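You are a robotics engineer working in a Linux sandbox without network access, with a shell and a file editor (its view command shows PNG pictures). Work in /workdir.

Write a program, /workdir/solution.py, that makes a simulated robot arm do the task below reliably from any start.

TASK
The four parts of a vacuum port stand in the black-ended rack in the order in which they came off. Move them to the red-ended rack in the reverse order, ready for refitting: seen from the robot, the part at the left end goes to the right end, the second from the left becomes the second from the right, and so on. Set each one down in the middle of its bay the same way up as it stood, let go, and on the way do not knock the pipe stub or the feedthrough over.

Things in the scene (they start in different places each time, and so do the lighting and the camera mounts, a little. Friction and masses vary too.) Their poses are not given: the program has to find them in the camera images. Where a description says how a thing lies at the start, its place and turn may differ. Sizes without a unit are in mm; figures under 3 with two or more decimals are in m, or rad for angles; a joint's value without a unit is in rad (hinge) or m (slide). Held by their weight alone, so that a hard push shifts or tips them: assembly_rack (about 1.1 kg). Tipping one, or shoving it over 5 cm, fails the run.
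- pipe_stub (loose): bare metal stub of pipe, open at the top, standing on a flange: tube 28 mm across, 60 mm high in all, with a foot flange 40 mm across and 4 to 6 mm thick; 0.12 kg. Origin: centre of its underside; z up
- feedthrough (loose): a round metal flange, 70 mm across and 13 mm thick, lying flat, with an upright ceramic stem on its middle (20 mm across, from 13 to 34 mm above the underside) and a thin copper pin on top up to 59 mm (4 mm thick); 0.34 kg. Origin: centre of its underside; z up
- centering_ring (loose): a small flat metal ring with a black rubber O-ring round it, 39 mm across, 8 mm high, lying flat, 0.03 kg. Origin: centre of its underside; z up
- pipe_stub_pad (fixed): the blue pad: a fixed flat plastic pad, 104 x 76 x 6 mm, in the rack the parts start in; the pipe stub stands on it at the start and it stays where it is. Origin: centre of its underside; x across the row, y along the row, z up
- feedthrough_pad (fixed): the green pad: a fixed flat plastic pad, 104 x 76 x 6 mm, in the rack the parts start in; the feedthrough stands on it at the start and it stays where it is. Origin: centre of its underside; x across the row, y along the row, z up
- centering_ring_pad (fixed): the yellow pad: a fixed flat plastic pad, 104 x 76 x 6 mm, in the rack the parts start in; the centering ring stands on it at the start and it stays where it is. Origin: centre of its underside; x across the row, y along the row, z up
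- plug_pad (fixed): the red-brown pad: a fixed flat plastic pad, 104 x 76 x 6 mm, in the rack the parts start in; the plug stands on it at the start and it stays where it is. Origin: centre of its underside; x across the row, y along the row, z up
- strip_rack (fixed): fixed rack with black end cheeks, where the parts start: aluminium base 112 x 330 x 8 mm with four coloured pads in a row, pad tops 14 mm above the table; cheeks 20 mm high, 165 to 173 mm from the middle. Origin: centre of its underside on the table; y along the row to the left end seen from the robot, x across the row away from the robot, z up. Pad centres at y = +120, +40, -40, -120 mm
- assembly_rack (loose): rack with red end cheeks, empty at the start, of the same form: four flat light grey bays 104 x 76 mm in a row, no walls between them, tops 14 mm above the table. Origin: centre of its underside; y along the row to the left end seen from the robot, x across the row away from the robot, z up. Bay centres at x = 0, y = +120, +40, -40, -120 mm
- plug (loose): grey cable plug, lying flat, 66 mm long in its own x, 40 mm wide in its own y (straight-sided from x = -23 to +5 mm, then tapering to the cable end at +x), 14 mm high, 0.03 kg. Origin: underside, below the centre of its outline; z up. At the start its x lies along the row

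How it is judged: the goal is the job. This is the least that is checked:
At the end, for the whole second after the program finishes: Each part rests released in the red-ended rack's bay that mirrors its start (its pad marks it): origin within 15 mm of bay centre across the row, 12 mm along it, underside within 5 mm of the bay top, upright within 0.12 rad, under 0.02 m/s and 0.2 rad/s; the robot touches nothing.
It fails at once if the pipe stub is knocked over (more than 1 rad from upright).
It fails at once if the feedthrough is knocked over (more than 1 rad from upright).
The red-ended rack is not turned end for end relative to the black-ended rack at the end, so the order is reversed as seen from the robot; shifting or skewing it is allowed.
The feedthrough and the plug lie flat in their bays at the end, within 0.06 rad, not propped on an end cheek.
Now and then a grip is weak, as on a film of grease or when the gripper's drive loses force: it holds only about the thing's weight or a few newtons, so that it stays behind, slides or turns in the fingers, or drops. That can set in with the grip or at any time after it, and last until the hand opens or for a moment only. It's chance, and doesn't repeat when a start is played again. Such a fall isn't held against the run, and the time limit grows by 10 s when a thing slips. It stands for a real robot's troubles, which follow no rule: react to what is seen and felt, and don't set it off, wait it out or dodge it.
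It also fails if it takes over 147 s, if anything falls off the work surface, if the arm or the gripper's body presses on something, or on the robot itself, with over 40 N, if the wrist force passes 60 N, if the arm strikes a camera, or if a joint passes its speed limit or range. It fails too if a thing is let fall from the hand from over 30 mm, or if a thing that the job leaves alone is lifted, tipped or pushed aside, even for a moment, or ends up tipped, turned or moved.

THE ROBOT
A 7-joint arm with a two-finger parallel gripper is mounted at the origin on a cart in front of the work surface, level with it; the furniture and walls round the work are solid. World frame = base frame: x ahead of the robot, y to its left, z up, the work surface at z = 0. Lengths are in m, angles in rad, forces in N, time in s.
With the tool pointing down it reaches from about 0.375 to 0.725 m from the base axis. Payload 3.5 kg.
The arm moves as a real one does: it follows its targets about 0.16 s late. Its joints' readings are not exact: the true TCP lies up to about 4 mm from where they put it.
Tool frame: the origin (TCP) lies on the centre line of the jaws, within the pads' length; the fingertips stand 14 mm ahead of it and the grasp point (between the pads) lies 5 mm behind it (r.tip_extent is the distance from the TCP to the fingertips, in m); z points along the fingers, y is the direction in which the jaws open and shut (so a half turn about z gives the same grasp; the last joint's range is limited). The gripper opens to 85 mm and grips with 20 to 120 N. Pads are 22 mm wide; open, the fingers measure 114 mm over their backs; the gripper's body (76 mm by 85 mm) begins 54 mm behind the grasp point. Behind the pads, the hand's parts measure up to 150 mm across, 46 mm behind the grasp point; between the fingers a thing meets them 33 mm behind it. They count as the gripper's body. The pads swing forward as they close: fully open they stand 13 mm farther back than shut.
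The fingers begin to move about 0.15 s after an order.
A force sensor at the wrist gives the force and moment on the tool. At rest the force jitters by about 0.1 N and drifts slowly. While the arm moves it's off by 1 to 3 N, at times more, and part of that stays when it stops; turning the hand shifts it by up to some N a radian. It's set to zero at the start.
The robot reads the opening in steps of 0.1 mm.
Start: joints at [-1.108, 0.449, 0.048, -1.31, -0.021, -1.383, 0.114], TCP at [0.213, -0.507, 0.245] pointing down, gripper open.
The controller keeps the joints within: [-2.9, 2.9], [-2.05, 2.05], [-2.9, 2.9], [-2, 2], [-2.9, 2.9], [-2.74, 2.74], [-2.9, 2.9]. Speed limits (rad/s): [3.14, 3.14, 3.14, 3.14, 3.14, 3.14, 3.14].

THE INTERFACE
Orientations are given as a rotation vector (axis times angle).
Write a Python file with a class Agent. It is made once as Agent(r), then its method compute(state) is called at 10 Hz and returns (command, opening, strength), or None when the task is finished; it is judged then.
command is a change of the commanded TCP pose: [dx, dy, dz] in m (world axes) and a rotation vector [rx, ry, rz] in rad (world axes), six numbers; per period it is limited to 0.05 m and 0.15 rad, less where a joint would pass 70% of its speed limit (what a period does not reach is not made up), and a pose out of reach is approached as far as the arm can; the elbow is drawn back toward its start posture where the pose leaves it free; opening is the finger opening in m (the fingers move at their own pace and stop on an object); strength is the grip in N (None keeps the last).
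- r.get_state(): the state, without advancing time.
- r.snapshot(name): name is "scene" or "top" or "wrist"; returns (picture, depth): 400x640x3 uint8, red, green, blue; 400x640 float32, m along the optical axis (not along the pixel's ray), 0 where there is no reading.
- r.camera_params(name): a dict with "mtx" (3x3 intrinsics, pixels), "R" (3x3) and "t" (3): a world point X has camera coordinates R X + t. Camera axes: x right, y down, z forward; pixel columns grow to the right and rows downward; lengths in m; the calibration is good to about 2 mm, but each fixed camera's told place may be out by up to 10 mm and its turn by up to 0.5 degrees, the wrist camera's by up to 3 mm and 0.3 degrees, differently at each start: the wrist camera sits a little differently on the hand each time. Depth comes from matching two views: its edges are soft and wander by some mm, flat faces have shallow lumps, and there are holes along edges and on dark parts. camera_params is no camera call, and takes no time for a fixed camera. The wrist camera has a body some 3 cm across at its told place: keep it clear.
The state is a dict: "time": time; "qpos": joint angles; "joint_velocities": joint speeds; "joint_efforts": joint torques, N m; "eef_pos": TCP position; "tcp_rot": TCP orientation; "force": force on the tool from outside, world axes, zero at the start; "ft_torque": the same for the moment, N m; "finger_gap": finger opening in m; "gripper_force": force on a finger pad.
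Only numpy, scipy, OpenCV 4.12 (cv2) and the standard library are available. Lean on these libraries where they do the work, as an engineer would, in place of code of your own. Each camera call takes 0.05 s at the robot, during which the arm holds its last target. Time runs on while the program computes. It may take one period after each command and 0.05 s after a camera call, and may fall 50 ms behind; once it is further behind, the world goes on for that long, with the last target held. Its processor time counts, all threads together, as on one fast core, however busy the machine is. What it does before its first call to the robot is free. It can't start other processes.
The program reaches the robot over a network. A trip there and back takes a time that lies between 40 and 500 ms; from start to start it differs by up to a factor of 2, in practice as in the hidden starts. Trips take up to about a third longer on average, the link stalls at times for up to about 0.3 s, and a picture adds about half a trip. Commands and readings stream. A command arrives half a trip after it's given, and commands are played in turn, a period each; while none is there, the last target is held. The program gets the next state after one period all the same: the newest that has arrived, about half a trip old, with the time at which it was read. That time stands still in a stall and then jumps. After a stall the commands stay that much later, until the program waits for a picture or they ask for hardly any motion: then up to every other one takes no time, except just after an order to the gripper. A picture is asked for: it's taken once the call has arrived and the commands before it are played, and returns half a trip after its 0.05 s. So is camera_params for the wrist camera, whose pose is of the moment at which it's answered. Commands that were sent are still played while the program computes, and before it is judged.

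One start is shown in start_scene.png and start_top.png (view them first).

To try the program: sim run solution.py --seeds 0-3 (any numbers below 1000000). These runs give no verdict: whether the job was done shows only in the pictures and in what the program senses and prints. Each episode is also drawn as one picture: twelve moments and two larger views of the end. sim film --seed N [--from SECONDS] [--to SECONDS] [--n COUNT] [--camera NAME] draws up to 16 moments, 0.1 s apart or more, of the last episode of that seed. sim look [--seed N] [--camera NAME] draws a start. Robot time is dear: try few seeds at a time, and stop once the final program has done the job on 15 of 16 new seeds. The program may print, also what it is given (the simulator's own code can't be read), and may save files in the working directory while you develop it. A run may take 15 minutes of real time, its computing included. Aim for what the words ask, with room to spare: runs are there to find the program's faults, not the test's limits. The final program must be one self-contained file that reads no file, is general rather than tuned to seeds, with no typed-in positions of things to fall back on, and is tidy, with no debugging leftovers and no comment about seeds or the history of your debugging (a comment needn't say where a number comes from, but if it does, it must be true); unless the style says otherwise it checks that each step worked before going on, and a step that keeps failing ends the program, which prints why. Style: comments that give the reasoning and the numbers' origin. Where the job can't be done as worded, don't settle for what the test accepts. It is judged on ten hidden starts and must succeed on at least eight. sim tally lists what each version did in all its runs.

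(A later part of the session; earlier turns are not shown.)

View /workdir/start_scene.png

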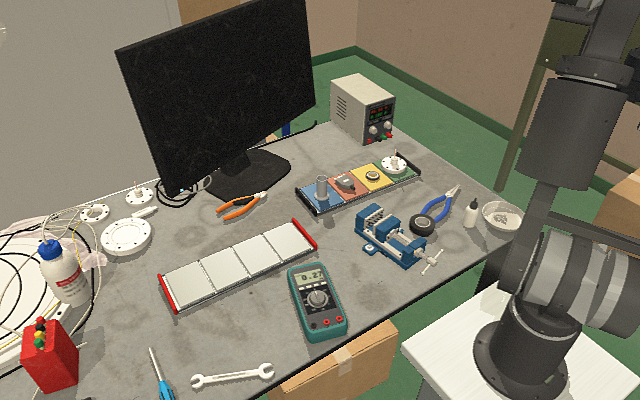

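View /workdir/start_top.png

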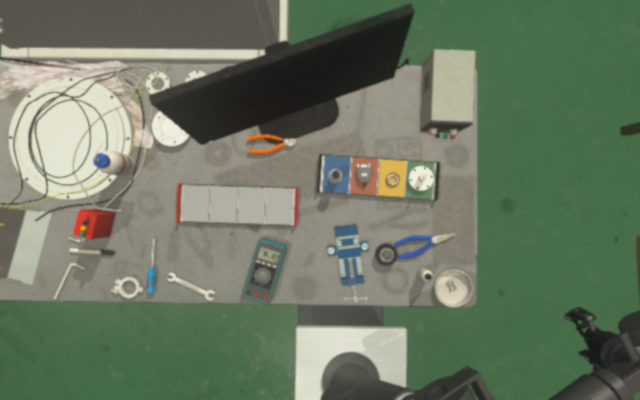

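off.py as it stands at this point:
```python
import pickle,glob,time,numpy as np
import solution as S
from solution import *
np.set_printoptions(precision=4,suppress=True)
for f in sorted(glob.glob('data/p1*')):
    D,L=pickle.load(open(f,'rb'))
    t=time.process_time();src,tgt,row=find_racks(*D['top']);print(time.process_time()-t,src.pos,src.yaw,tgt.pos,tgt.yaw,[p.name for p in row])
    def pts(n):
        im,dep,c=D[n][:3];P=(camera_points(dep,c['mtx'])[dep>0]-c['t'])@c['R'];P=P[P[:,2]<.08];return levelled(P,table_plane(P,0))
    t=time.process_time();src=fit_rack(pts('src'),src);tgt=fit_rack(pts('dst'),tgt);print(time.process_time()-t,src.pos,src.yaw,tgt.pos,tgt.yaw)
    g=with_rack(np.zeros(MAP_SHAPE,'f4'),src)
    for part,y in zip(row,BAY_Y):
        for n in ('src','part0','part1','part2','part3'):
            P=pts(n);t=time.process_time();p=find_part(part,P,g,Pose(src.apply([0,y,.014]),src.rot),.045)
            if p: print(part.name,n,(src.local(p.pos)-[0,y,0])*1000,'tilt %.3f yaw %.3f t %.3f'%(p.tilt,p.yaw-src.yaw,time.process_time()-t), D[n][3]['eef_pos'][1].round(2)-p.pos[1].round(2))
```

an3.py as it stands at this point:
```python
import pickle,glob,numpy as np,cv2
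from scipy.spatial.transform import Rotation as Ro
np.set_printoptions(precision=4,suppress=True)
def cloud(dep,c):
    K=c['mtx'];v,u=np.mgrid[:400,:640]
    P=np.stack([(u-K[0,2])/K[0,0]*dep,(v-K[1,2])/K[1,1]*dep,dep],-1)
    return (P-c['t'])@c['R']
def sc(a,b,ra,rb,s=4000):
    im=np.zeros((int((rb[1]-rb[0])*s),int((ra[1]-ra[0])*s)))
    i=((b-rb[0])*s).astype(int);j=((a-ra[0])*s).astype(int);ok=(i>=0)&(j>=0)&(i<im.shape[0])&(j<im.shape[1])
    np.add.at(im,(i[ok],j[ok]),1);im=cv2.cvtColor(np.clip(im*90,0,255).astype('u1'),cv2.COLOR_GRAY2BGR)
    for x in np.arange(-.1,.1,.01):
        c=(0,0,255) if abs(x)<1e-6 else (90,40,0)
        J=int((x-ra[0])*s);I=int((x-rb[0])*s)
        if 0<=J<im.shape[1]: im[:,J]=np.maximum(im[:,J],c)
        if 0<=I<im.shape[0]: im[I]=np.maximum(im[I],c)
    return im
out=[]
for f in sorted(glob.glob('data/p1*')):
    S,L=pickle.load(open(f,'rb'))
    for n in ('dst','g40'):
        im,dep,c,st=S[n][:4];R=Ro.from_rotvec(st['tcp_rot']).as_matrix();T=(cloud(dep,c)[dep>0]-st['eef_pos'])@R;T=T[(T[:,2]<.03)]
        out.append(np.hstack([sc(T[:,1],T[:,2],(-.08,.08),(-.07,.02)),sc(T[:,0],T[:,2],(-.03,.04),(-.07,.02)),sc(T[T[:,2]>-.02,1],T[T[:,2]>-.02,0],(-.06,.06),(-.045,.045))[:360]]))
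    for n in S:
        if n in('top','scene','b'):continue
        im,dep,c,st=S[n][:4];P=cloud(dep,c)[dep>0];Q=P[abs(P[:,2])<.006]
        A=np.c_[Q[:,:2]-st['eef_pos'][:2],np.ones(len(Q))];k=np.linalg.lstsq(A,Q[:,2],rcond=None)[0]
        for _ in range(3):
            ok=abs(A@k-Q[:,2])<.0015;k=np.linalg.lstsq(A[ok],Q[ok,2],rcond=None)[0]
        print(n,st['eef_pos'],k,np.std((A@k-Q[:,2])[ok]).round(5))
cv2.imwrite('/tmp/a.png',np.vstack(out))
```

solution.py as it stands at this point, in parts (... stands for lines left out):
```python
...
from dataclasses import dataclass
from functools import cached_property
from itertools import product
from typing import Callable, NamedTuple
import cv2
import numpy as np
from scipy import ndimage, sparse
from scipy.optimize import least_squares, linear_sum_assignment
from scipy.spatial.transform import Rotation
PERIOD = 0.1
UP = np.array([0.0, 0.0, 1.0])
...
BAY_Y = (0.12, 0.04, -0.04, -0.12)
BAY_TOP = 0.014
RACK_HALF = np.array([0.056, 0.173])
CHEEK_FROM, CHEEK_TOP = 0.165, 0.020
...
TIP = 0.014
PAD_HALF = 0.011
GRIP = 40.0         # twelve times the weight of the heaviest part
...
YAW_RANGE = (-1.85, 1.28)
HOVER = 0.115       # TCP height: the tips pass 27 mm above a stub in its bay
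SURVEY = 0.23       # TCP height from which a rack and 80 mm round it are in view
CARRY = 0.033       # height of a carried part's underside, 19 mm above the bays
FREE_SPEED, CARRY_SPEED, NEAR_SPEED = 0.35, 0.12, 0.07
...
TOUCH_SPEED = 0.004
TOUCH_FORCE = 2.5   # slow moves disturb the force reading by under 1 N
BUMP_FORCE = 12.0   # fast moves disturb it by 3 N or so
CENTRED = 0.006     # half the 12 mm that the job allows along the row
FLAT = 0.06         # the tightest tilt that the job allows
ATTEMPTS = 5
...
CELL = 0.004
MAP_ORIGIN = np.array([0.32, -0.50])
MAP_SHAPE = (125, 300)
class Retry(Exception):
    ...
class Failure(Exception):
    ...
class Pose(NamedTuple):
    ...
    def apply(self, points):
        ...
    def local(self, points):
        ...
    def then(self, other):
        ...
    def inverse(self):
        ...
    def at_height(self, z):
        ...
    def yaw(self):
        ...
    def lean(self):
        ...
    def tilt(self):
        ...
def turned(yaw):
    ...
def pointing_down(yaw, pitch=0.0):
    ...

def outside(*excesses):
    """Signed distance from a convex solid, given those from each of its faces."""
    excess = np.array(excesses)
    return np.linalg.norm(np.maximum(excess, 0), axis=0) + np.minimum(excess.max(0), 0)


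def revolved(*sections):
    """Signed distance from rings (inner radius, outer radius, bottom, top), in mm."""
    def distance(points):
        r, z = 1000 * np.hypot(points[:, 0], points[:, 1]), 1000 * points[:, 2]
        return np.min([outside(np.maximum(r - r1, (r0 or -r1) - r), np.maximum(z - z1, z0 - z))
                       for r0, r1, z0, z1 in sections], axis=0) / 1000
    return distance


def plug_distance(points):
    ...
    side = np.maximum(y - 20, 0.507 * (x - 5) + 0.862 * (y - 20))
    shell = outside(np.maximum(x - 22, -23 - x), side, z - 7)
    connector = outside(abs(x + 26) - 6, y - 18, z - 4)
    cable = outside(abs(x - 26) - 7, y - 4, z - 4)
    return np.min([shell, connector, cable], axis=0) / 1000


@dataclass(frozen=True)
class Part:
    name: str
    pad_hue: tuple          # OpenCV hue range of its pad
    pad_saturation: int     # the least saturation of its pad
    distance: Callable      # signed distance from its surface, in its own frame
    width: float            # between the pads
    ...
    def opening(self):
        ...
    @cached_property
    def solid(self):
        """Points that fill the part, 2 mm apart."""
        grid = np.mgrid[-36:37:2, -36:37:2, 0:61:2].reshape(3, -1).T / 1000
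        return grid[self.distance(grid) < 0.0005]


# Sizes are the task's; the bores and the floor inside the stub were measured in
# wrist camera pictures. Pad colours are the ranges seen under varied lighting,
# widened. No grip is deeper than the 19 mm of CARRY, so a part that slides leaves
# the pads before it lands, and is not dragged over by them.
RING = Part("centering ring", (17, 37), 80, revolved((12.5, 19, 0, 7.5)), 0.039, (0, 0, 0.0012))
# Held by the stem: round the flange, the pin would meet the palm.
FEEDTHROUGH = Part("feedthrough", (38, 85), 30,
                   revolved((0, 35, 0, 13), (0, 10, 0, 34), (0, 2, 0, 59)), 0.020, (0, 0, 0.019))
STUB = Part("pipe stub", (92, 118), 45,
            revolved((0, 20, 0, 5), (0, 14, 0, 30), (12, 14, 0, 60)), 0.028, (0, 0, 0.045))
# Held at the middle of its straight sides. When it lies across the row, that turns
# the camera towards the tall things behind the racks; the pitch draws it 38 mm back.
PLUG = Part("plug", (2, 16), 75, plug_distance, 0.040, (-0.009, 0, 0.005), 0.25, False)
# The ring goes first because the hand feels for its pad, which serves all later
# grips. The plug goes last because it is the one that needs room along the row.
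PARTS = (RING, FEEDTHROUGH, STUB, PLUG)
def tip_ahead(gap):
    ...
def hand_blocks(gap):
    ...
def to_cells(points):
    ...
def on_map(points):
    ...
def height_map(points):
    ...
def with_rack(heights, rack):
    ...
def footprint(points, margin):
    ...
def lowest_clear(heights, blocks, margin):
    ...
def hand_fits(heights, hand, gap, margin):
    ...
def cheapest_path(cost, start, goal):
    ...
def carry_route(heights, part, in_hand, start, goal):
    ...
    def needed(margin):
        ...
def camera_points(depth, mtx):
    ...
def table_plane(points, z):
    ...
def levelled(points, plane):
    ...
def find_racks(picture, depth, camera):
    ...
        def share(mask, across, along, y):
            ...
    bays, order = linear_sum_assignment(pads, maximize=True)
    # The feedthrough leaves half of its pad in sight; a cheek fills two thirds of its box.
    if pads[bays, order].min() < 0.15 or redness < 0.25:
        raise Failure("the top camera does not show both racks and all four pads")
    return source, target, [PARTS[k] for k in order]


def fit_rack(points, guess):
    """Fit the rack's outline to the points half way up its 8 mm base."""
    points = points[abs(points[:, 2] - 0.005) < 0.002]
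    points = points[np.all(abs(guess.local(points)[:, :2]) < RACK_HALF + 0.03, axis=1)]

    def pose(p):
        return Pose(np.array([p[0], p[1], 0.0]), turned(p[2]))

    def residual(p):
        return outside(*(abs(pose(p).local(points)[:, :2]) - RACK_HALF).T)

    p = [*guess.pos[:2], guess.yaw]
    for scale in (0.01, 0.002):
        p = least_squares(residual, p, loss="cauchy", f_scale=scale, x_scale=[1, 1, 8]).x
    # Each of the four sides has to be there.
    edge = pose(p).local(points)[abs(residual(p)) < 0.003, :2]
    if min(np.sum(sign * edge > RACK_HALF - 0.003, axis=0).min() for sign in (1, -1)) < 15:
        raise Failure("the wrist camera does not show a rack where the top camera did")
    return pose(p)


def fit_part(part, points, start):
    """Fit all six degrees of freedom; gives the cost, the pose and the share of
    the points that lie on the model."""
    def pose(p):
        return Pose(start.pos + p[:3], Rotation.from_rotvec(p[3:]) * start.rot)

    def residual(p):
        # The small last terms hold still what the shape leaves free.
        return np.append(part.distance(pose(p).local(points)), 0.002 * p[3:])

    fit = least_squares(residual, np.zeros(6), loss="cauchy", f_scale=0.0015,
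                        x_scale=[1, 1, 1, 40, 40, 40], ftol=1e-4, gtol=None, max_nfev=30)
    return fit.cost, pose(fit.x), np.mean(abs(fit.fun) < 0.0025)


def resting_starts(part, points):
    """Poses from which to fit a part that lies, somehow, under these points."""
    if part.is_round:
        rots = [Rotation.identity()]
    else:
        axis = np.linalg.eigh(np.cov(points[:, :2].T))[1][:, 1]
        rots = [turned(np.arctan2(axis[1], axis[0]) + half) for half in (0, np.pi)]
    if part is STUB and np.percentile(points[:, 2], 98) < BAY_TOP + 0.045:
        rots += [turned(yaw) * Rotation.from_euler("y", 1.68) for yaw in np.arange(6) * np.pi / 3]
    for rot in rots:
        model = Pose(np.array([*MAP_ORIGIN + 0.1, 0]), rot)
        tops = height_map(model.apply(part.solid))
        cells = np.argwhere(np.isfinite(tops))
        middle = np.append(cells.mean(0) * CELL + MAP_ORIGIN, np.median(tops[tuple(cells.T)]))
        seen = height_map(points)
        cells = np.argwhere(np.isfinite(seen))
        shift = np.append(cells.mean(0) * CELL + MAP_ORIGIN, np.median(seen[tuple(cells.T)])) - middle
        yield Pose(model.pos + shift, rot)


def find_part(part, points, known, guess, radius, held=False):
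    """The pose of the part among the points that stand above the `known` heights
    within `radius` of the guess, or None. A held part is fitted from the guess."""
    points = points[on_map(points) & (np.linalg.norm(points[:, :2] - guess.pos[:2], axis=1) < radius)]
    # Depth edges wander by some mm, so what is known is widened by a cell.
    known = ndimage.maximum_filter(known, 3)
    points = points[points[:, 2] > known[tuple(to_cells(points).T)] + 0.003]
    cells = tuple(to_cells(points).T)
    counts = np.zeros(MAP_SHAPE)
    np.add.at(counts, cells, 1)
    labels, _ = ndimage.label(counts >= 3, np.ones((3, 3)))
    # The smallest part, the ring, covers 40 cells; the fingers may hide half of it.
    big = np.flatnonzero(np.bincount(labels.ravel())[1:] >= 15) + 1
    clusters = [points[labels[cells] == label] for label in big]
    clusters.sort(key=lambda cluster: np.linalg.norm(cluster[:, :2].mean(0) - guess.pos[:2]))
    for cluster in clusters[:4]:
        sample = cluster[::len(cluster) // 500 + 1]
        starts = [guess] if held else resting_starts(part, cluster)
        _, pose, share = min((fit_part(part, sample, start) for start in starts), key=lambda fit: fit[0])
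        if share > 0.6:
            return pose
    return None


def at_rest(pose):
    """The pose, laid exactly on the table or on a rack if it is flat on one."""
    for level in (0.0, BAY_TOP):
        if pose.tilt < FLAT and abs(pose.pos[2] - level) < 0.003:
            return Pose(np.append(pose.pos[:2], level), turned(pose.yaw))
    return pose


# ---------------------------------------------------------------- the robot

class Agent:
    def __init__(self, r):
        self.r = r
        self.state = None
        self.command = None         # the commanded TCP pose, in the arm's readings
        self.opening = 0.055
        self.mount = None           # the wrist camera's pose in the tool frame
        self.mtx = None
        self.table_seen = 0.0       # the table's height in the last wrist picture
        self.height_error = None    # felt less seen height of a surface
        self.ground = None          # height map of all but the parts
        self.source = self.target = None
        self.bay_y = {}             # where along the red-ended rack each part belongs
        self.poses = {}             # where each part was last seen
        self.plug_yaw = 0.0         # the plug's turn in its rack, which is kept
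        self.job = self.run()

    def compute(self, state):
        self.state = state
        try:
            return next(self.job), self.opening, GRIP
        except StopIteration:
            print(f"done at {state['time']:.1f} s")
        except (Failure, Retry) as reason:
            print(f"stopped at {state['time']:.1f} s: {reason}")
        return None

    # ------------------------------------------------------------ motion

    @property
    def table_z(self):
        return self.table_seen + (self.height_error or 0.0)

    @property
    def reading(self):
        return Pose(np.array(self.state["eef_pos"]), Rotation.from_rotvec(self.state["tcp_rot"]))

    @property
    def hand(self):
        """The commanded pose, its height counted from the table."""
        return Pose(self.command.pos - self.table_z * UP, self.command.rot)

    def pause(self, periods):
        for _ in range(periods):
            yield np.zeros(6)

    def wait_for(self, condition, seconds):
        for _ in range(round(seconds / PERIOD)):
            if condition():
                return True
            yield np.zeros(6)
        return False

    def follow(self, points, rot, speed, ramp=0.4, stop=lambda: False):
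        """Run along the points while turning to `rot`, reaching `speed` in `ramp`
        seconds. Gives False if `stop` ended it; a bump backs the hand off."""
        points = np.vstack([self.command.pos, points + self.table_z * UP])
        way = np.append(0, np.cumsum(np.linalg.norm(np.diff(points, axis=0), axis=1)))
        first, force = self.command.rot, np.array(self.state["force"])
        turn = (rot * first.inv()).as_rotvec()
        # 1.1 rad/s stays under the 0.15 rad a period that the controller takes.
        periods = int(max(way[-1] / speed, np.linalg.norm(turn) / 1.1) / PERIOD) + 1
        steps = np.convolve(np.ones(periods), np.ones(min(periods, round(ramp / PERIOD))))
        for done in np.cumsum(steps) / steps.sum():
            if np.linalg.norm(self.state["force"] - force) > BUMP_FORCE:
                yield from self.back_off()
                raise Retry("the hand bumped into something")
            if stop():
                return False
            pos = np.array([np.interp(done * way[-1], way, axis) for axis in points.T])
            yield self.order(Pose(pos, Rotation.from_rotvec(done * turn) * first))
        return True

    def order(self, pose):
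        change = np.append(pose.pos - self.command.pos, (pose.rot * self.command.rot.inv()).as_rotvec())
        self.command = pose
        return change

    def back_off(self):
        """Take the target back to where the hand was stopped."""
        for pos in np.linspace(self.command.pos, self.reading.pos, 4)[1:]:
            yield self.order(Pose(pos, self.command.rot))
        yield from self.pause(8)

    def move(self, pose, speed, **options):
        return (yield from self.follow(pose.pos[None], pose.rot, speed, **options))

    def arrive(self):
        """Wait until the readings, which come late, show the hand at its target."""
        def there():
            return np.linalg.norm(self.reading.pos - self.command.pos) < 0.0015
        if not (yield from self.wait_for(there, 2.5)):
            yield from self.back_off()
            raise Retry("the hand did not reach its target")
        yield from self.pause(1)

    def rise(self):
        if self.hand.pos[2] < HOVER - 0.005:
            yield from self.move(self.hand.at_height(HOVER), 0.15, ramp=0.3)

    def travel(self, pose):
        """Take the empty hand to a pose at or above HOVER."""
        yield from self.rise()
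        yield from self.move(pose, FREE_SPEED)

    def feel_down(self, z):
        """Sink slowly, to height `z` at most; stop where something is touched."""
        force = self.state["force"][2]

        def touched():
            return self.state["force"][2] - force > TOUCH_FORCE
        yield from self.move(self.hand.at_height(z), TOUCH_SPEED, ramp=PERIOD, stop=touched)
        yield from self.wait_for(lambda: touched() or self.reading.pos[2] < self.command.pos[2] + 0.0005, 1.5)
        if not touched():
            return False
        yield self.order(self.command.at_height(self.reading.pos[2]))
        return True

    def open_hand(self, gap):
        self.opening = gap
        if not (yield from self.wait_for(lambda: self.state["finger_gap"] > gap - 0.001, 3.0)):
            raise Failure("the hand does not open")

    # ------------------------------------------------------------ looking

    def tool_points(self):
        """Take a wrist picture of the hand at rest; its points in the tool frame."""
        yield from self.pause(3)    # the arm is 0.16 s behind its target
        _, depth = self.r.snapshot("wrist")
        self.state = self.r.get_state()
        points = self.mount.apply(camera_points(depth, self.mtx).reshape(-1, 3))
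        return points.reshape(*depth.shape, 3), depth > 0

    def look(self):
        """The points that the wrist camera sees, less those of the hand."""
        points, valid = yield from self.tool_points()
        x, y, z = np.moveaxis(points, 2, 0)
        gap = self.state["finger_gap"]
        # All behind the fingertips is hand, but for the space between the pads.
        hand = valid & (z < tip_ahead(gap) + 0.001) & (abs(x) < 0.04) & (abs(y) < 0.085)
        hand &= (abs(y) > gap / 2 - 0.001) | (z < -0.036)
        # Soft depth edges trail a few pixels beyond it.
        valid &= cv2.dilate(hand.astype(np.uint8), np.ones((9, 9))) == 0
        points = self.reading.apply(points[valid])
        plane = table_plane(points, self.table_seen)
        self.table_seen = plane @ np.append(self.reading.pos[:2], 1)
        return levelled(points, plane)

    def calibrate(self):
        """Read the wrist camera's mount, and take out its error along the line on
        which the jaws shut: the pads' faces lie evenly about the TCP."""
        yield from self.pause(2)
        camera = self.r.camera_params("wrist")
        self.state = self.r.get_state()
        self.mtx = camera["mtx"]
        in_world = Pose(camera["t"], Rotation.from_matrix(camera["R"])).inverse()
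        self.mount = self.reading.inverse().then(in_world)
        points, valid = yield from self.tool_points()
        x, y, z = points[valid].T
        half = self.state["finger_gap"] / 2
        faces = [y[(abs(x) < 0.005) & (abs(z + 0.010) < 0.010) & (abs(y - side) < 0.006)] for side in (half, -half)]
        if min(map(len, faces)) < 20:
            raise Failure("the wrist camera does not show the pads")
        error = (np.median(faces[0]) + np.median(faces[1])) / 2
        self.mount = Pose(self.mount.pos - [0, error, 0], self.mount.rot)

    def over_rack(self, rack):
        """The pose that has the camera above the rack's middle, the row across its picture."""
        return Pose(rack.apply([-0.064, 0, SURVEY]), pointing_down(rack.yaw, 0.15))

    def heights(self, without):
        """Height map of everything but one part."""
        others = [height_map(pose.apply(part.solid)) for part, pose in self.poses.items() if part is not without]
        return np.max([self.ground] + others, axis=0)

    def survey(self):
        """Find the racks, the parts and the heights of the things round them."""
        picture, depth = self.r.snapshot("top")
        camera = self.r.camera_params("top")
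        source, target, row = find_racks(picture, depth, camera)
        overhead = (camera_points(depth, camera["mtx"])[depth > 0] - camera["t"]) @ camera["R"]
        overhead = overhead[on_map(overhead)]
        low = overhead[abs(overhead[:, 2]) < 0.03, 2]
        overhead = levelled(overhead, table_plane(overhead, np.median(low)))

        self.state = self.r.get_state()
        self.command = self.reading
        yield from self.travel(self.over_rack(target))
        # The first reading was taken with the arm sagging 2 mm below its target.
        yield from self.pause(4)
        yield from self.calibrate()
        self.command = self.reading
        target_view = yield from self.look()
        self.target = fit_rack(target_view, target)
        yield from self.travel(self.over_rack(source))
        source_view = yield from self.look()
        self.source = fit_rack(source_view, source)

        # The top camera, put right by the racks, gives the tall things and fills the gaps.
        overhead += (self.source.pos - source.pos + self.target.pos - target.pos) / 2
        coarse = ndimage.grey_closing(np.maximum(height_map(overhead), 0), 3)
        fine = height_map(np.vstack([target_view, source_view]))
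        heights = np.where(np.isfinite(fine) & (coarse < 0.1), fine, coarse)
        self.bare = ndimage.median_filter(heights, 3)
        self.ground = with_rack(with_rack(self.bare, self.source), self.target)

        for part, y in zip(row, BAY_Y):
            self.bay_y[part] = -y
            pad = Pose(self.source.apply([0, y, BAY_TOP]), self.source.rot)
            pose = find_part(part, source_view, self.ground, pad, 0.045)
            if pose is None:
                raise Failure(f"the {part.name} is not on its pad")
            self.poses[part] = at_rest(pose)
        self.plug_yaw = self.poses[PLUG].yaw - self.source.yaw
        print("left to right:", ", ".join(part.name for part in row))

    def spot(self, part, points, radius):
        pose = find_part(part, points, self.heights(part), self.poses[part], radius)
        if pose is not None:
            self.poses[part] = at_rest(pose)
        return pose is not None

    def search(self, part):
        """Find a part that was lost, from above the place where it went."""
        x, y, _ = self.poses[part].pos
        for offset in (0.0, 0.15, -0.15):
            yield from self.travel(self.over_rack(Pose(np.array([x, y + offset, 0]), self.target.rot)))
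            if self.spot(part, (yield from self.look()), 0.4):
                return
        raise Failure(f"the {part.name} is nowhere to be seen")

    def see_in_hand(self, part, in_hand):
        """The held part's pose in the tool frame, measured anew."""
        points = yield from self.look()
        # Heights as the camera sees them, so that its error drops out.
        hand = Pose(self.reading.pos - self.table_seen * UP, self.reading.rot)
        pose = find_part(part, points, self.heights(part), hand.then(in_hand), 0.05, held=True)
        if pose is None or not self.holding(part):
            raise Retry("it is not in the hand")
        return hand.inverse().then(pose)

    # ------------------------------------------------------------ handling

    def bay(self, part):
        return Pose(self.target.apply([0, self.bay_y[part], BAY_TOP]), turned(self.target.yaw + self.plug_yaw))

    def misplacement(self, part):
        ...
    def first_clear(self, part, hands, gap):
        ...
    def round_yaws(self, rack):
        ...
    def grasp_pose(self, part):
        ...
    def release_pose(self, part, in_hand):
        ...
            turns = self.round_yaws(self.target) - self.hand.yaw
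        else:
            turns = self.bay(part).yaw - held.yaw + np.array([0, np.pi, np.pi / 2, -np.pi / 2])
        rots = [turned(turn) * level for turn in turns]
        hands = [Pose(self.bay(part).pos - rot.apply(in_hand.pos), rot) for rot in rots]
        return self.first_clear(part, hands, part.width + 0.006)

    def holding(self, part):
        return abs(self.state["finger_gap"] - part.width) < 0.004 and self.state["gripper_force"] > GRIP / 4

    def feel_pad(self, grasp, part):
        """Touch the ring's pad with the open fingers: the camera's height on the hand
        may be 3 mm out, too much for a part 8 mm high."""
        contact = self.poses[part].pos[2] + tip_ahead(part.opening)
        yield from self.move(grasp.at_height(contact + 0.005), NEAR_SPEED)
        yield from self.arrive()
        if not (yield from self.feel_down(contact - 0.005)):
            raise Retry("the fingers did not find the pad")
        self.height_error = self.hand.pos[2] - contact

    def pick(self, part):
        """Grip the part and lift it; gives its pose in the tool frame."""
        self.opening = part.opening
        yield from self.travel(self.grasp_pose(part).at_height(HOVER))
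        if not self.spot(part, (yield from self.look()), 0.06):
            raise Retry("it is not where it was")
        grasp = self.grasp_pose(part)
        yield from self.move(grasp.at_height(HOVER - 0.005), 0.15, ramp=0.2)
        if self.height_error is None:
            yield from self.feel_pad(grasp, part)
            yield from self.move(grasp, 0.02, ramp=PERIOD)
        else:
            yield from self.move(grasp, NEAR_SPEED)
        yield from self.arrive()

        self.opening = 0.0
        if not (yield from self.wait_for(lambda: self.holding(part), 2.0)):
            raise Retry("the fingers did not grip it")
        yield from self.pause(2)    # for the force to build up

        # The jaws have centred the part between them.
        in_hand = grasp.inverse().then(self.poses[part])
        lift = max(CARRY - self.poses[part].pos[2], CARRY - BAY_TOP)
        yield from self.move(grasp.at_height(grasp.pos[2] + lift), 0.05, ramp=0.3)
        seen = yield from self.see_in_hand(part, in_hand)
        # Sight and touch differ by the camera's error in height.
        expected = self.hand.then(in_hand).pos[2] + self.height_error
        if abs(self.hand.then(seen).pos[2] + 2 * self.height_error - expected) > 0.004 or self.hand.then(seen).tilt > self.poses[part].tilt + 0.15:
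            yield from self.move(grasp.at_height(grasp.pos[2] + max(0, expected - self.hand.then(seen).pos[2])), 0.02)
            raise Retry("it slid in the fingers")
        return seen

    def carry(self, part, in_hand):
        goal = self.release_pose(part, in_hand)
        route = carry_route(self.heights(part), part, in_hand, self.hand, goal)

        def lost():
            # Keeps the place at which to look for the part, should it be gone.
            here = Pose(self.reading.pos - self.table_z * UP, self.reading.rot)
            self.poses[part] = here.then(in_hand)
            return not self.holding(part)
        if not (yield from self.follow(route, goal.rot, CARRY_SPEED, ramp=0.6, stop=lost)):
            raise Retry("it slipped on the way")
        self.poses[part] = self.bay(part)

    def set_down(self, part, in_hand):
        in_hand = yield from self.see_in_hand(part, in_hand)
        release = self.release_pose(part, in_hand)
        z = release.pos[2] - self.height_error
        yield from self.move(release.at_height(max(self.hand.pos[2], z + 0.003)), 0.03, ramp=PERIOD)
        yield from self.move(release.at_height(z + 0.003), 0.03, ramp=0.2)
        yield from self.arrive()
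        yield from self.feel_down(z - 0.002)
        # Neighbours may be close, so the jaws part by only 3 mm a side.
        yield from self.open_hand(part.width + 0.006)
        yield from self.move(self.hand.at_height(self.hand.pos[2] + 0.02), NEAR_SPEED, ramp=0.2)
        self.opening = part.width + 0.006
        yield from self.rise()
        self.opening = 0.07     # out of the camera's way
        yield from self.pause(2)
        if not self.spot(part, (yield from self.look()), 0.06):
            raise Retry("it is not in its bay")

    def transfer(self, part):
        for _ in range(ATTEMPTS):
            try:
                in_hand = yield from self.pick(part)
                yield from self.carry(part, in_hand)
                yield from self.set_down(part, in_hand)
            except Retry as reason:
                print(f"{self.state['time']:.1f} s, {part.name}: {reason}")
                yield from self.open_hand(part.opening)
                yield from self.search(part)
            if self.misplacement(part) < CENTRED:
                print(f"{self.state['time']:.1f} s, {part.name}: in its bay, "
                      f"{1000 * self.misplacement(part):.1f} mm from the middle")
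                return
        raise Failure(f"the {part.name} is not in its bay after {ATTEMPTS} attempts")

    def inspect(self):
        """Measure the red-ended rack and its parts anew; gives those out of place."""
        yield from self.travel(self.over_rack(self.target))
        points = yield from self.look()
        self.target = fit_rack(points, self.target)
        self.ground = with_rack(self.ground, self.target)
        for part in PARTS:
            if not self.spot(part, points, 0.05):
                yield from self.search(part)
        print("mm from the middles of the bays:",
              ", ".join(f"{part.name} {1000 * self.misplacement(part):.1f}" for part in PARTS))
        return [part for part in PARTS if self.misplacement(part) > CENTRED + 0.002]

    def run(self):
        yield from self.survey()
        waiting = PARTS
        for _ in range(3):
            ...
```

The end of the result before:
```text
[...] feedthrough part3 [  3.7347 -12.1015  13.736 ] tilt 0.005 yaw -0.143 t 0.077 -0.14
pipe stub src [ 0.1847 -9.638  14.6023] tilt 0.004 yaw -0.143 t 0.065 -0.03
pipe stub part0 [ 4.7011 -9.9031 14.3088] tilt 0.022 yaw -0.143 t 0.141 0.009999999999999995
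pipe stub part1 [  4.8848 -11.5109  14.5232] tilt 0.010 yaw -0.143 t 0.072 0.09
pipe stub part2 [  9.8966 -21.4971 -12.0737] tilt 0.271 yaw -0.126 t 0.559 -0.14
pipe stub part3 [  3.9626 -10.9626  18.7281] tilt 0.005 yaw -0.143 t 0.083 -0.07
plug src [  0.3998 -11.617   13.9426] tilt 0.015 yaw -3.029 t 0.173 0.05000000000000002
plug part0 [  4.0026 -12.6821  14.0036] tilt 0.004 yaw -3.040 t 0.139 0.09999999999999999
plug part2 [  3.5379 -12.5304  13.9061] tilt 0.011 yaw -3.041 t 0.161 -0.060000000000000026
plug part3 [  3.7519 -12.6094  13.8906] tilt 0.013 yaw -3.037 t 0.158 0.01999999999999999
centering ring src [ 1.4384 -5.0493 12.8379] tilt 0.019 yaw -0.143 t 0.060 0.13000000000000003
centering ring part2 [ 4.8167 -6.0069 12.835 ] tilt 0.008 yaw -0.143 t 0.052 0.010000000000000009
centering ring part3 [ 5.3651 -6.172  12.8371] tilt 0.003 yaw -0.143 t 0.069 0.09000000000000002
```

```bash
cd /workdir; cat > off2.py <<'E'
exec(open('an3.py').read().split('out=[]')[0])
from solution import *
out=[]
for f in sorted(glob.glob('data/p1*')):
    D,L=pickle.load(open(f,'rb'))
    src,tgt,row=find_racks(*D['top'])
    def pts(n):
        im,dep,c=D[n][:3];P=(camera_points(dep,c['mtx'])[dep>0]-c['t'])@c['R'];P=P[P[:,2]<.08];return levelled(P,table_plane(P,0))
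    for n,g in(('src',src),('dst',tgt)):
        P=pts(n);Q=fit_rack(P,g).local(P);Q=Q[abs(Q[:,0])<.05];out.append(sc(Q[:,1],-Q[:,2],(-.2,.2),(-.03,.005),3500))
        Q=fit_rack(P,g).local(P);Q=Q[abs(Q[:,1])<.15];out.append(sc(Q[:,0],-Q[:,2],(-.2,.2),(-.03,.005),3500))
cv2.imwrite('/tmp/a.png',np.vstack(out))
E
python3 off2.py
```

View /tmp/a.png

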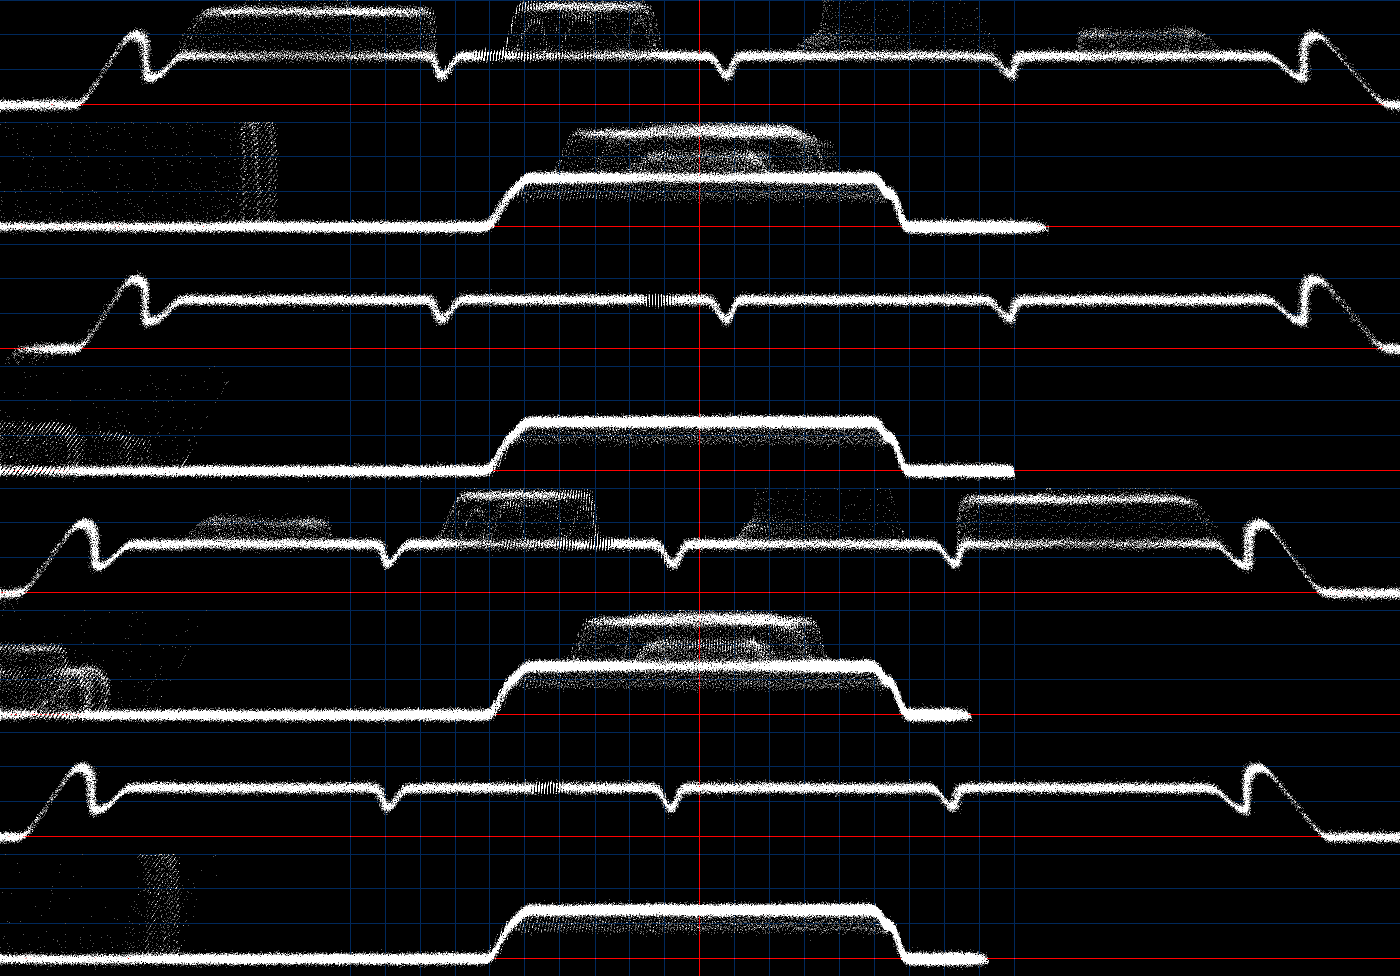

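```bash
cd /workdir; cat > ed.py <<'E'
import re
def load(): return open('solution.py').read()
class Ed:
    def __init__(s): s.t=load()
    def sub(s,a,b):
        assert s.t.count(a)==1,(s.t.count(a),a); s.t=s.t.replace(a,b)
    def between(s,a,b,new):
        i=s.t.index(a);j=s.t.index(b,i+1);s.t=s.t[:i]+new+s.t[j:]
    def save(s): open('solution.py','w').write(s.t)
E
cat > e1.py <<'E'
from ed import *
e=Ed()
e.between('def revolved','@dataclass','''# The parts' models have no underside, which is never seen and would only draw the
# fit to the wrong face.

def revolved(*sections):
    """Signed distance from rings given as (inner radius, outer radius, top) in mm."""
    def distance(points):
        r, z = 1000 * np.hypot(points[:, 0], points[:, 1]), 1000 * points[:, 2]
        return np.min([outside(np.maximum(r - outer, (inner or -outer) - r), z - top)
                       for inner, outer, top in sections], axis=0) / 1000
    return distance


def plug_distance(points):
    """Signed distance from the plug. The taper (to 20 mm wide at x = 22), the
    connector and the cable end were measured in wrist camera pictures."""
    x, y, z = 1000 * points[:, 0], 1000 * abs(points[:, 1]), 1000 * points[:, 2]
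    side = np.maximum(y - 20, 0.507 * (x - 5) + 0.862 * (y - 20))
    shell = outside(np.maximum(x - 22, -23 - x), side, z - 14)
    connector = outside(abs(x + 26) - 6, y - 18, z - 11)
    cable = outside(abs(x - 26) - 7, y - 4, z - 11)
    return np.min([shell, connector, cable], axis=0) / 1000


''')
e.sub('revolved((12.5, 19, 0, 7.5))','revolved((12.5, 19, 6.5))')
e.sub('revolved((0, 35, 0, 13), (0, 10, 0, 34), (0, 2, 0, 59))','revolved((0, 35, 13), (0, 10, 34), (0, 2, 59))')
e.sub('revolved((0, 20, 0, 5), (0, 14, 0, 30), (12, 14, 0, 60))','revolved((0, 20, 5), (0, 14, 30), (12, 14, 60))')
e.sub('''# Sizes are the task's; the bores and the floor inside the stub were measured in
# wrist camera pictures. Pad colours are the ranges seen under varied lighting,
# widened. No grip is deeper than the 19 mm of CARRY, so a part that slides leaves
# the pads before it lands, and is not dragged over by them.
''','''# Sizes are the task's, but for the bores, the floor inside the stub and the ring's
# height, which are as the wrist camera's depth shows them. Pad colours are the
# ranges seen under varied lighting, widened. No grip is deeper than the 19 mm that
# CARRY leaves above the bays, so a part that slides leaves the pads before it
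# lands, and is not dragged over by them.
''')
e.between('def fit_rack','def fit_part','''def fit_rack(points, guess):
    """Fit the ridges of the cheeks, and the long sides half way up the 8 mm base."""
    def pose(p):
        return Pose(np.array([p[0], p[1], 0.0]), turned(p[2]))

    def residual(p, sides, ridges):
        return np.append(abs(pose(p).local(sides)[:, 0]) - RACK_HALF[0],
                         abs(pose(p).local(ridges)[:, 1]) - ridge)

    ridge = (CHEEK_FROM + RACK_HALF[1]) / 2
    low = points[abs(points[:, 2] - 0.005) < 0.002]
    high = points[abs(points[:, 2] - CHEEK_TOP) < 0.002]
    p = [*guess.pos[:2], guess.yaw]
    # The top camera's place and turn together may be 22 mm out at the bench.
    for band in (0.025, 0.012, 0.006):
        x, y, _ = abs(pose(p).local(low)).T
        sides = low[(abs(x - RACK_HALF[0]) < band) & (y < 0.15)]
        x, y, _ = abs(pose(p).local(high)).T
        ridges = high[(abs(y - ridge) < band) & (x < RACK_HALF[0])]
        counts = [np.sum(sign * pose(p).local(edge)[:, axis] > 0)
                  for axis, edge in enumerate((sides, ridges)) for sign in (1, -1)]
        if min(counts) < 30:
            raise Failure("the wrist camera does not show both sides and both ends of a rack")
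        p = least_squares(residual, p, args=(sides, ridges), loss="cauchy", f_scale=band / 2,
                          x_scale=[1, 1, 8], ftol=1e-4).x
    return pose(p)


''')
e.between('def resting_starts','def find_part','''def plan_view(points):
    """The area that the points cover, and its middle at their median height."""
    tops = height_map(points)
    cells = np.argwhere(np.isfinite(tops))
    return len(cells) * CELL ** 2, np.append(cells.mean(0) * CELL + MAP_ORIGIN, np.median(tops[tuple(cells.T)]))


def resting_starts(part, points):
    """Poses from which to fit a part that lies, somehow, under these points."""
    if part.is_round:
        rots = [Rotation.identity()]
    else:
        axis = np.linalg.eigh(np.cov(points[:, :2].T))[1][:, 1]
        rots = [turned(np.arctan2(axis[1], axis[0]) + half) for half in (0, np.pi)]
    if part is STUB and np.percentile(points[:, 2], 98) < BAY_TOP + 0.042:
        # Fallen over, it rests on its foot's rim and its top, 0.11 rad past level.
        rots += [turned(yaw) * Rotation.from_euler("y", 1.68) for yaw in np.arange(6) * np.pi / 3]
    middle = plan_view(points)[1]
    return [Pose(2 * middle - plan_view(Pose(middle, rot).apply(part.solid))[1], rot) for rot in rots]


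''')
e.sub('''        if share > 0.6:
            return pose''','''        # The points must lie on the model and, unless fingers hide it, cover it.
        model = pose.apply(part.solid)
        if share > 0.6 and on_map(model).all() and (held or plan_view(cluster)[0] > 0.6 * plan_view(model)[0]):
            return pose''')
e.sub('''        self.table_seen = 0.0       # the table's height in the last wrist picture
        self.height_error = None    # felt less seen height of a surface
''','''        self.table_z = 0.0          # the table's height in the last wrist picture
        self.height_felt = False    # whether the mount's height has been put right by touch
''')
e.between('    @property\n    def table_z','    @property\n    def reading','')
e.sub('''        plane = table_plane(points, self.table_seen)
        self.table_seen =''','''        plane = table_plane(points, self.table_z)
        self.table_z =''')
e.sub('''    def pause(self''','''    @property
    def sensed_hand(self):
        return Pose(self.reading.pos - self.table_z * UP, self.reading.rot)

    def pause(self''')
e.between('    def calibrate','    def over_rack','''    def calibrate(self):
        """Read the wrist camera's mount and take out its sideways errors: the pads'
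        faces lie evenly about the TCP, and their near edges PAD_HALF from it."""
        camera = self.r.camera_params("wrist")
        self.state = self.r.get_state()
        self.mtx = camera["mtx"]
        in_world = Pose(camera["t"], Rotation.from_matrix(camera["R"])).inverse()
        self.mount = self.reading.inverse().then(in_world)
        points, valid = yield from self.tool_points()
        x, y, z = points[valid & (abs(points[..., 2] + 0.010) < 0.010)].T
        half = self.state["finger_gap"] / 2
        faces = [y[(abs(x) < 0.005) & (abs(y - side) < 0.006)] for side in (half, -half)]
        if min(map(len, faces)) < 20:
            raise Failure("the wrist camera does not show the pads")
        error_y = (np.median(faces[0]) + np.median(faces[1])) / 2
        error_x = np.median(x[(abs(abs(y - error_y) - half - 0.003) < 0.0015) & (x > 0)]) - PAD_HALF
        self.mount = Pose(self.mount.pos - [error_x, error_y, 0], self.mount.rot)

''')
e.sub('''        self.bare = ndimage.median_filter(heights, 3)
        self.ground = with_rack(with_rack(self.bare, self.source), self.target)''','''        self.ground = with_rack(with_rack(ndimage.median_filter(heights, 3), self.source), self.target)''')
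e.between('    def see_in_hand','    # ------------------------------------------------------------ handling','''    def see_in_hand(self, part, in_hand):
        """The held part's pose in the tool frame, measured anew."""
        points = yield from self.look()
        self.poses[part] = self.sensed_hand.then(in_hand)
        if not self.holding(part):
            raise Retry("it has left the fingers")
        if not self.spot(part, points, 0.05, held=True):
            raise Retry("it is not to be seen in the hand")
        return self.sensed_hand.inverse().then(self.poses[part])

''')
e.between('    def spot','    def search','''    def spot(self, part, points, radius, held=False):
        """Update the part's pose from these points; gives whether it was found."""
        pose = find_part(part, points, self.heights(part), self.poses[part], radius, held)
        if pose is not None:
            self.poses[part] = pose if held else at_rest(pose)
        return pose is not None

''')
e.between('    def holding','    def feel_pad','''    def holding(self, part):
        return abs(self.state["finger_gap"] - part.width) < 0.004

''')
e.sub('''        self.height_error = self.hand.pos[2] - contact
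''','''        error = self.hand.pos[2] - contact
        self.mount = Pose(self.mount.pos - error * UP, self.mount.rot)     # tool z points down
        self.table_z += error
        self.height_felt = True
''')
e.between('    def pick','    def inspect','''    def pick(self, part):
        """Grip the part and lift it; gives its pose in the tool frame."""
        self.opening = part.opening
        yield from self.travel(self.grasp_pose(part).at_height(HOVER))
        if not self.spot(part, (yield from self.look()), 0.06):
            raise Retry("it is not where it was")
        grasp = self.grasp_pose(part)
        yield from self.move(grasp.at_height(HOVER), 0.15, ramp=0.2)
        if self.height_felt:
            yield from self.move(grasp, NEAR_SPEED)
        else:
            yield from self.feel_pad(grasp, part)
            yield from self.move(grasp, 0.02, ramp=PERIOD)
        yield from self.arrive()

        self.opening = 0.0
        if not (yield from self.wait_for(lambda: self.holding(part) and self.state["gripper_force"] > GRIP / 4, 2.0)):
            raise Retry("the fingers did not get a firm grip")

        gripped = grasp.inverse().then(self.poses[part])
        lift = CARRY - min(self.poses[part].pos[2], BAY_TOP)
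        yield from self.move(grasp.at_height(grasp.pos[2] + lift), 0.05, ramp=0.3)
        in_hand = yield from self.see_in_hand(part, gripped)
        # The fit is good to 2 mm or so; the jaws may have turned a tilted part a little.
        if in_hand.pos[2] - gripped.pos[2] > 0.004 or gripped.inverse().then(in_hand).tilt > 0.2:
            raise Retry("it slid in the fingers")
        return in_hand

    def carry(self, part, in_hand):
        goal = self.release_pose(part, in_hand)
        route = carry_route(self.heights(part), part, in_hand, self.hand, goal)

        def lost():
            # Keeps the place at which to look for the part, should it be gone.
            self.poses[part] = self.sensed_hand.then(in_hand)
            return not self.holding(part)
        if not (yield from self.follow(route, goal.rot, CARRY_SPEED, ramp=0.6, stop=lost)):
            raise Retry("it slipped out on the way")

    def set_down(self, part, in_hand):
        in_hand = yield from self.see_in_hand(part, in_hand)
        release = self.release_pose(part, in_hand)
        z = release.pos[2]
        yield from self.move(release.at_height(max(self.hand.pos[2], z + 0.003)), 0.03, ramp=PERIOD)
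        yield from self.move(release.at_height(z + 0.003), 0.03, ramp=0.2)
        yield from self.arrive()
        # A weak grip gives way without a touch being felt; the picture after tells.
        yield from self.feel_down(z - 0.003)
        self.poses[part] = self.bay(part)
        yield from self.let_go(part)
        self.opening = 0.07     # out of the camera's way
        yield from self.pause(1)
        if not self.spot(part, (yield from self.look()), 0.06):
            raise Retry("it is not in its bay")

    def let_go(self, part):
        """Neighbours may be close, so the jaws part by only 3 mm a side."""
        yield from self.open_hand(max(self.opening, part.width + 0.006))
        yield from self.rise()

    def lower_if_held(self, part):
        """After a mishap, bring whatever is still in the fingers down to a surface."""
        if self.opening > 0 or self.state["finger_gap"] < 0.002:
            return
        if self.spot(part, (yield from self.look()), 0.05, held=True):
            solid = self.poses[part].apply(part.solid)
            fall = np.min(solid[:, 2] - self.heights(part)[tuple(to_cells(solid).T)])
            if fall > 0.003:
                yield from self.move(self.hand.at_height(self.hand.pos[2] - fall + 0.001), 0.02)
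                yield from self.arrive()
        elif self.state["finger_gap"] > 0.002:
            yield from self.feel_down(self.hand.pos[2] - CARRY)

    def transfer(self, part):
        for _ in range(ATTEMPTS):
            try:
                in_hand = yield from self.pick(part)
                yield from self.carry(part, in_hand)
                yield from self.set_down(part, in_hand)
            except Retry as reason:
                print(f"{self.state['time']:.1f} s, {part.name}: {reason}")
                yield from self.lower_if_held(part)
                yield from self.let_go(part)
                yield from self.search(part)
            if self.misplacement(part) < CENTRED:
                print(f"{self.state['time']:.1f} s, {part.name}: in its bay, "
                      f"{1000 * self.misplacement(part):.1f} mm from the middle")
                return
        raise Failure(f"the {part.name} is not in its bay after {ATTEMPTS} attempts")

''')
e.save()
E
python3 e1.py; OMP_NUM_THREADS=1 python3 off.py
cat > tail_log.py <<'E'


import pickle as _pk, time as _tm, traceback as _tb
class _R:
    def __init__(s,r,a): s.r=r;s.a=a
    def get_state(s): return s.r.get_state()
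    def camera_params(s,n):
        c=s.r.camera_params(n);s.a._cams[n]=c;return c
    def snapshot(s,n):
        x=s.r.snapshot(n);a=s.a
        a._shots.append((n,x,s.r.get_state(),a.mount,a.table_z,a._where(True)));return x
_A=Agent
class Agent(_A):
    def __init__(s,r):
        s._shots=[];s._cams={};s._log=[];s._fits=[];_A.__init__(s,_R(r,s))
    def _where(s,running=False):
        if running: return '/'.join(f.name for f in _tb.extract_stack() if f.name in dir(_A))
        g=s.job;o=[]
        while g is not None: o.append(g.gi_code.co_name);g=g.gi_yieldfrom
        return '/'.join(o)
    def spot(s,part,points,radius,held=False):
        g=s.poses[part];ok=_A.spot(s,part,points,radius,held);p=s.poses[part]
        s._fits.append((s.state['time'],len(s._shots)-1,part.name,held,ok,g.pos,p.pos,p.rot.as_rotvec(),p.tilt,s.bay(part).pos));return ok
    def compute(s,st):
        try: c=_A.compute(s,st)
        except Exception: _tb.print_exc(file=__import__('sys').stdout);c=None
        if c is not None:
            s._log.append((st,s.command.pos if s.command else None,s.opening,s._where(),s.table_z))
        else:
            _pk.dump(dict(shots=s._shots,cams=s._cams,log=s._log,fits=s._fits,ground=s.ground,mount=s.mount,src=s.source,tgt=s.target) | {k:(v.pos,v.rot.as_rotvec()) for k,v in dict(mount=s.mount,src=s.source,tgt=s.target).items() if v} | {'shots':[x[:3]+((x[3].pos,x[3].rot.as_rotvec()) if x[3] else None,)+x[4:] for x in s._shots]},open('data/r_%d.pkl'%int(_tm.time()*1000),'wb'))
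            print('log',int(_tm.time()))
        return c
E
cat > show.py <<'E'
import pickle,sys,glob,numpy as np
np.set_printoptions(precision=1,suppress=True,linewidth=200)
f=sys.argv[1];f=sorted(glob.glob('data/r_*'))[int(f)] if len(f)<4 else sorted(glob.glob('data/r_*'),key=lambda n:abs(int(n[7:-4])/1000-int(f)))[0]
D=pickle.load(open(f,'rb'));print(f,'mount',D['mount'][0]*1000,'src',D['src'][0]*1000,D['src'][1][2].round(2),'tgt',D['tgt'][0]*1000,D['tgt'][1][2].round(2))
if len(sys.argv)==2:
    for t,k,n,h,ok,g,p,rv,tilt,bay in D['fits']: print('%.1f'%t,k,n,'held' if h else '',ok,'pos',p*1000,'d',(p-g)*1000,'bay',(p-bay)*1000,'tilt %.3f'%tilt)
elif sys.argv[2]=='ph':
    last=None
    for st,c,o,w,tz in D['log']:
        if w!=last: print('%.1f'%st['time'],w,st['eef_pos']*1000,'gap %.1f'%(st['finger_gap']*1000),'gf %.0f'%st['gripper_force'],st['force'],'q7 %.2f'%st['qpos'][6])
        last=w
else:
    for st,c,o,w,tz in D['log']:
        if float(sys.argv[2])<=st['time']<=float(sys.argv[3]): print('%.2f'%st['time'],w[13:],st['eef_pos']*1000,c*1000,'gap %.1f'%(st['finger_gap']*1000),'gf %.1f'%st['gripper_force'],st['force'])
E
cat solution.py tail_log.py > dev.py
```

```text
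0.39710879 [0.5366 0.2682 0.    ] -0.09999999999999996 [ 0.6026 -0.1565  0.    ] -0.09999999999999996 ['centering ring', 'pipe stub', 'plug', 'feedthrough']
0.2355901090000001 [0.5289 0.268  0.    ] -0.11610065258417143 [ 0.604  -0.1584  0.    ] -0.1262998376337788
centering ring src [ 1.5109  0.0224 13.9242] tilt 0.011 yaw 0.116 t 0.061 -0.12
centering ring part0 [ 4.5837  2.3365 13.9882] tilt 0.021 yaw 0.116 t 0.055 -0.08000000000000002
centering ring part2 [ 4.4775  1.2477 13.8477] tilt 0.006 yaw 0.116 t 0.051 0.0
centering ring part3 [ 1.2896  6.2903 28.7111] tilt 1.532 yaw 3.172 t 0.093 -0.16
pipe stub src [-0.3064  2.6794 14.7008] tilt 0.027 yaw 0.116 t 0.082 -0.03999999999999998
pipe stub part0 [ 2.6109  4.6727 14.3614] tilt 0.018 yaw 0.116 t 0.106 0.0
pipe stub part2 [ 3.1633  2.9599 14.6847] tilt 0.019 yaw 0.116 t 0.069 0.08000000000000002
pipe stub part3 [ 2.1973  4.966  14.8841] tilt 0.053 yaw 0.115 t 0.157 -0.07999999999999999
plug src [ 3.9873 -1.062  14.1184] tilt 0.003 yaw 3.147 t 0.103 0.04000000000000001
plug part0 [ 7.43    2.0179 14.1064] tilt 0.007 yaw 3.178 t 0.120 0.07999999999999999
plug part1 [ 7.5646  2.4871 14.0051] tilt 0.003 yaw 3.166 t 0.145 -0.08000000000000002
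plug part3 [ 7.4486  2.4055 13.9496] tilt 0.007 yaw 3.173 t 0.107 0.0
feedthrough src [-3.5849  2.0435 13.6721] tilt 0.002 yaw 0.116 t 0.077 0.12000000000000002
feedthrough part1 [-0.9088  5.997  13.7619] tilt 0.005 yaw 0.116 t 0.068 0.0
feedthrough part3 [-1.1638  5.2049 13.7665] tilt 0.002 yaw 0.116 t 0.074 0.08000000000000002
0.3289704680000005 [ 0.582  -0.1531  0.    ] 0.15 [0.5532 0.3652 0.    ] -0.04999999999999998 ['feedthrough', 'pipe stub', 'plug', 'centering ring']
0.20051018499999973 [ 0.5885 -0.1617  0.    ] 0.14381037862158377 [0.5581 0.3602 0.    ] -0.018388397735231765
feedthrough src [-0.2084 -2.672  13.7537] tilt 0.003 yaw -0.144 t 0.071 -0.09999999999999999
feedthrough part0 [ 4.7444 -3.4286 13.6998] tilt 0.004 yaw -0.144 t 0.075 -0.06
feedthrough part1 [ 4.9507 -3.7298 13.5203] tilt 0.005 yaw -0.144 t 0.077 0.020000000000000004
feedthrough part3 [ 3.5533 -4.3443 13.7502] tilt 0.010 yaw -0.144 t 0.081 -0.14
pipe stub src [ 0.2474 -1.4333 14.6131] tilt 0.007 yaw -0.144 t 0.073 -0.03
pipe stub part0 [ 4.7844 -1.8903 14.4944] tilt 0.015 yaw -0.144 t 0.062 0.009999999999999995
pipe stub part1 [ 4.9872 -3.4153 14.5232] tilt 0.010 yaw -0.144 t 0.077 0.09
pipe stub part3 [ 4.2634 -0.841  20.2396] tilt 0.088 yaw -0.143 t 0.149 -0.07
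plug src [ 0.0735 -3.5769 13.9237] tilt 0.012 yaw -3.031 t 0.122 0.05000000000000002
plug part0 [ 5.0451 -4.8664 13.9751] tilt 0.008 yaw -3.035 t 0.149 0.09999999999999999
plug part2 [ 2.8766 -4.3568 13.9441] tilt 0.007 yaw -3.048 t 0.136 -0.060000000000000026
plug part3 [ 3.6288 -4.4939 13.9029] tilt 0.008 yaw -3.028 t 0.101 0.01999999999999999
centering ring src [ 1.4658  3.067  13.8366] tilt 0.019 yaw -0.144 t 0.046 0.13000000000000003
centering ring part2 [ 4.8235  2.0734 13.831 ] tilt 0.008 yaw -0.144 t 0.044 0.010000000000000009
centering ring part3 [ 5.3783  1.924  13.8371] tilt 0.003 yaw -0.144 t 0.047 0.09000000000000002
```

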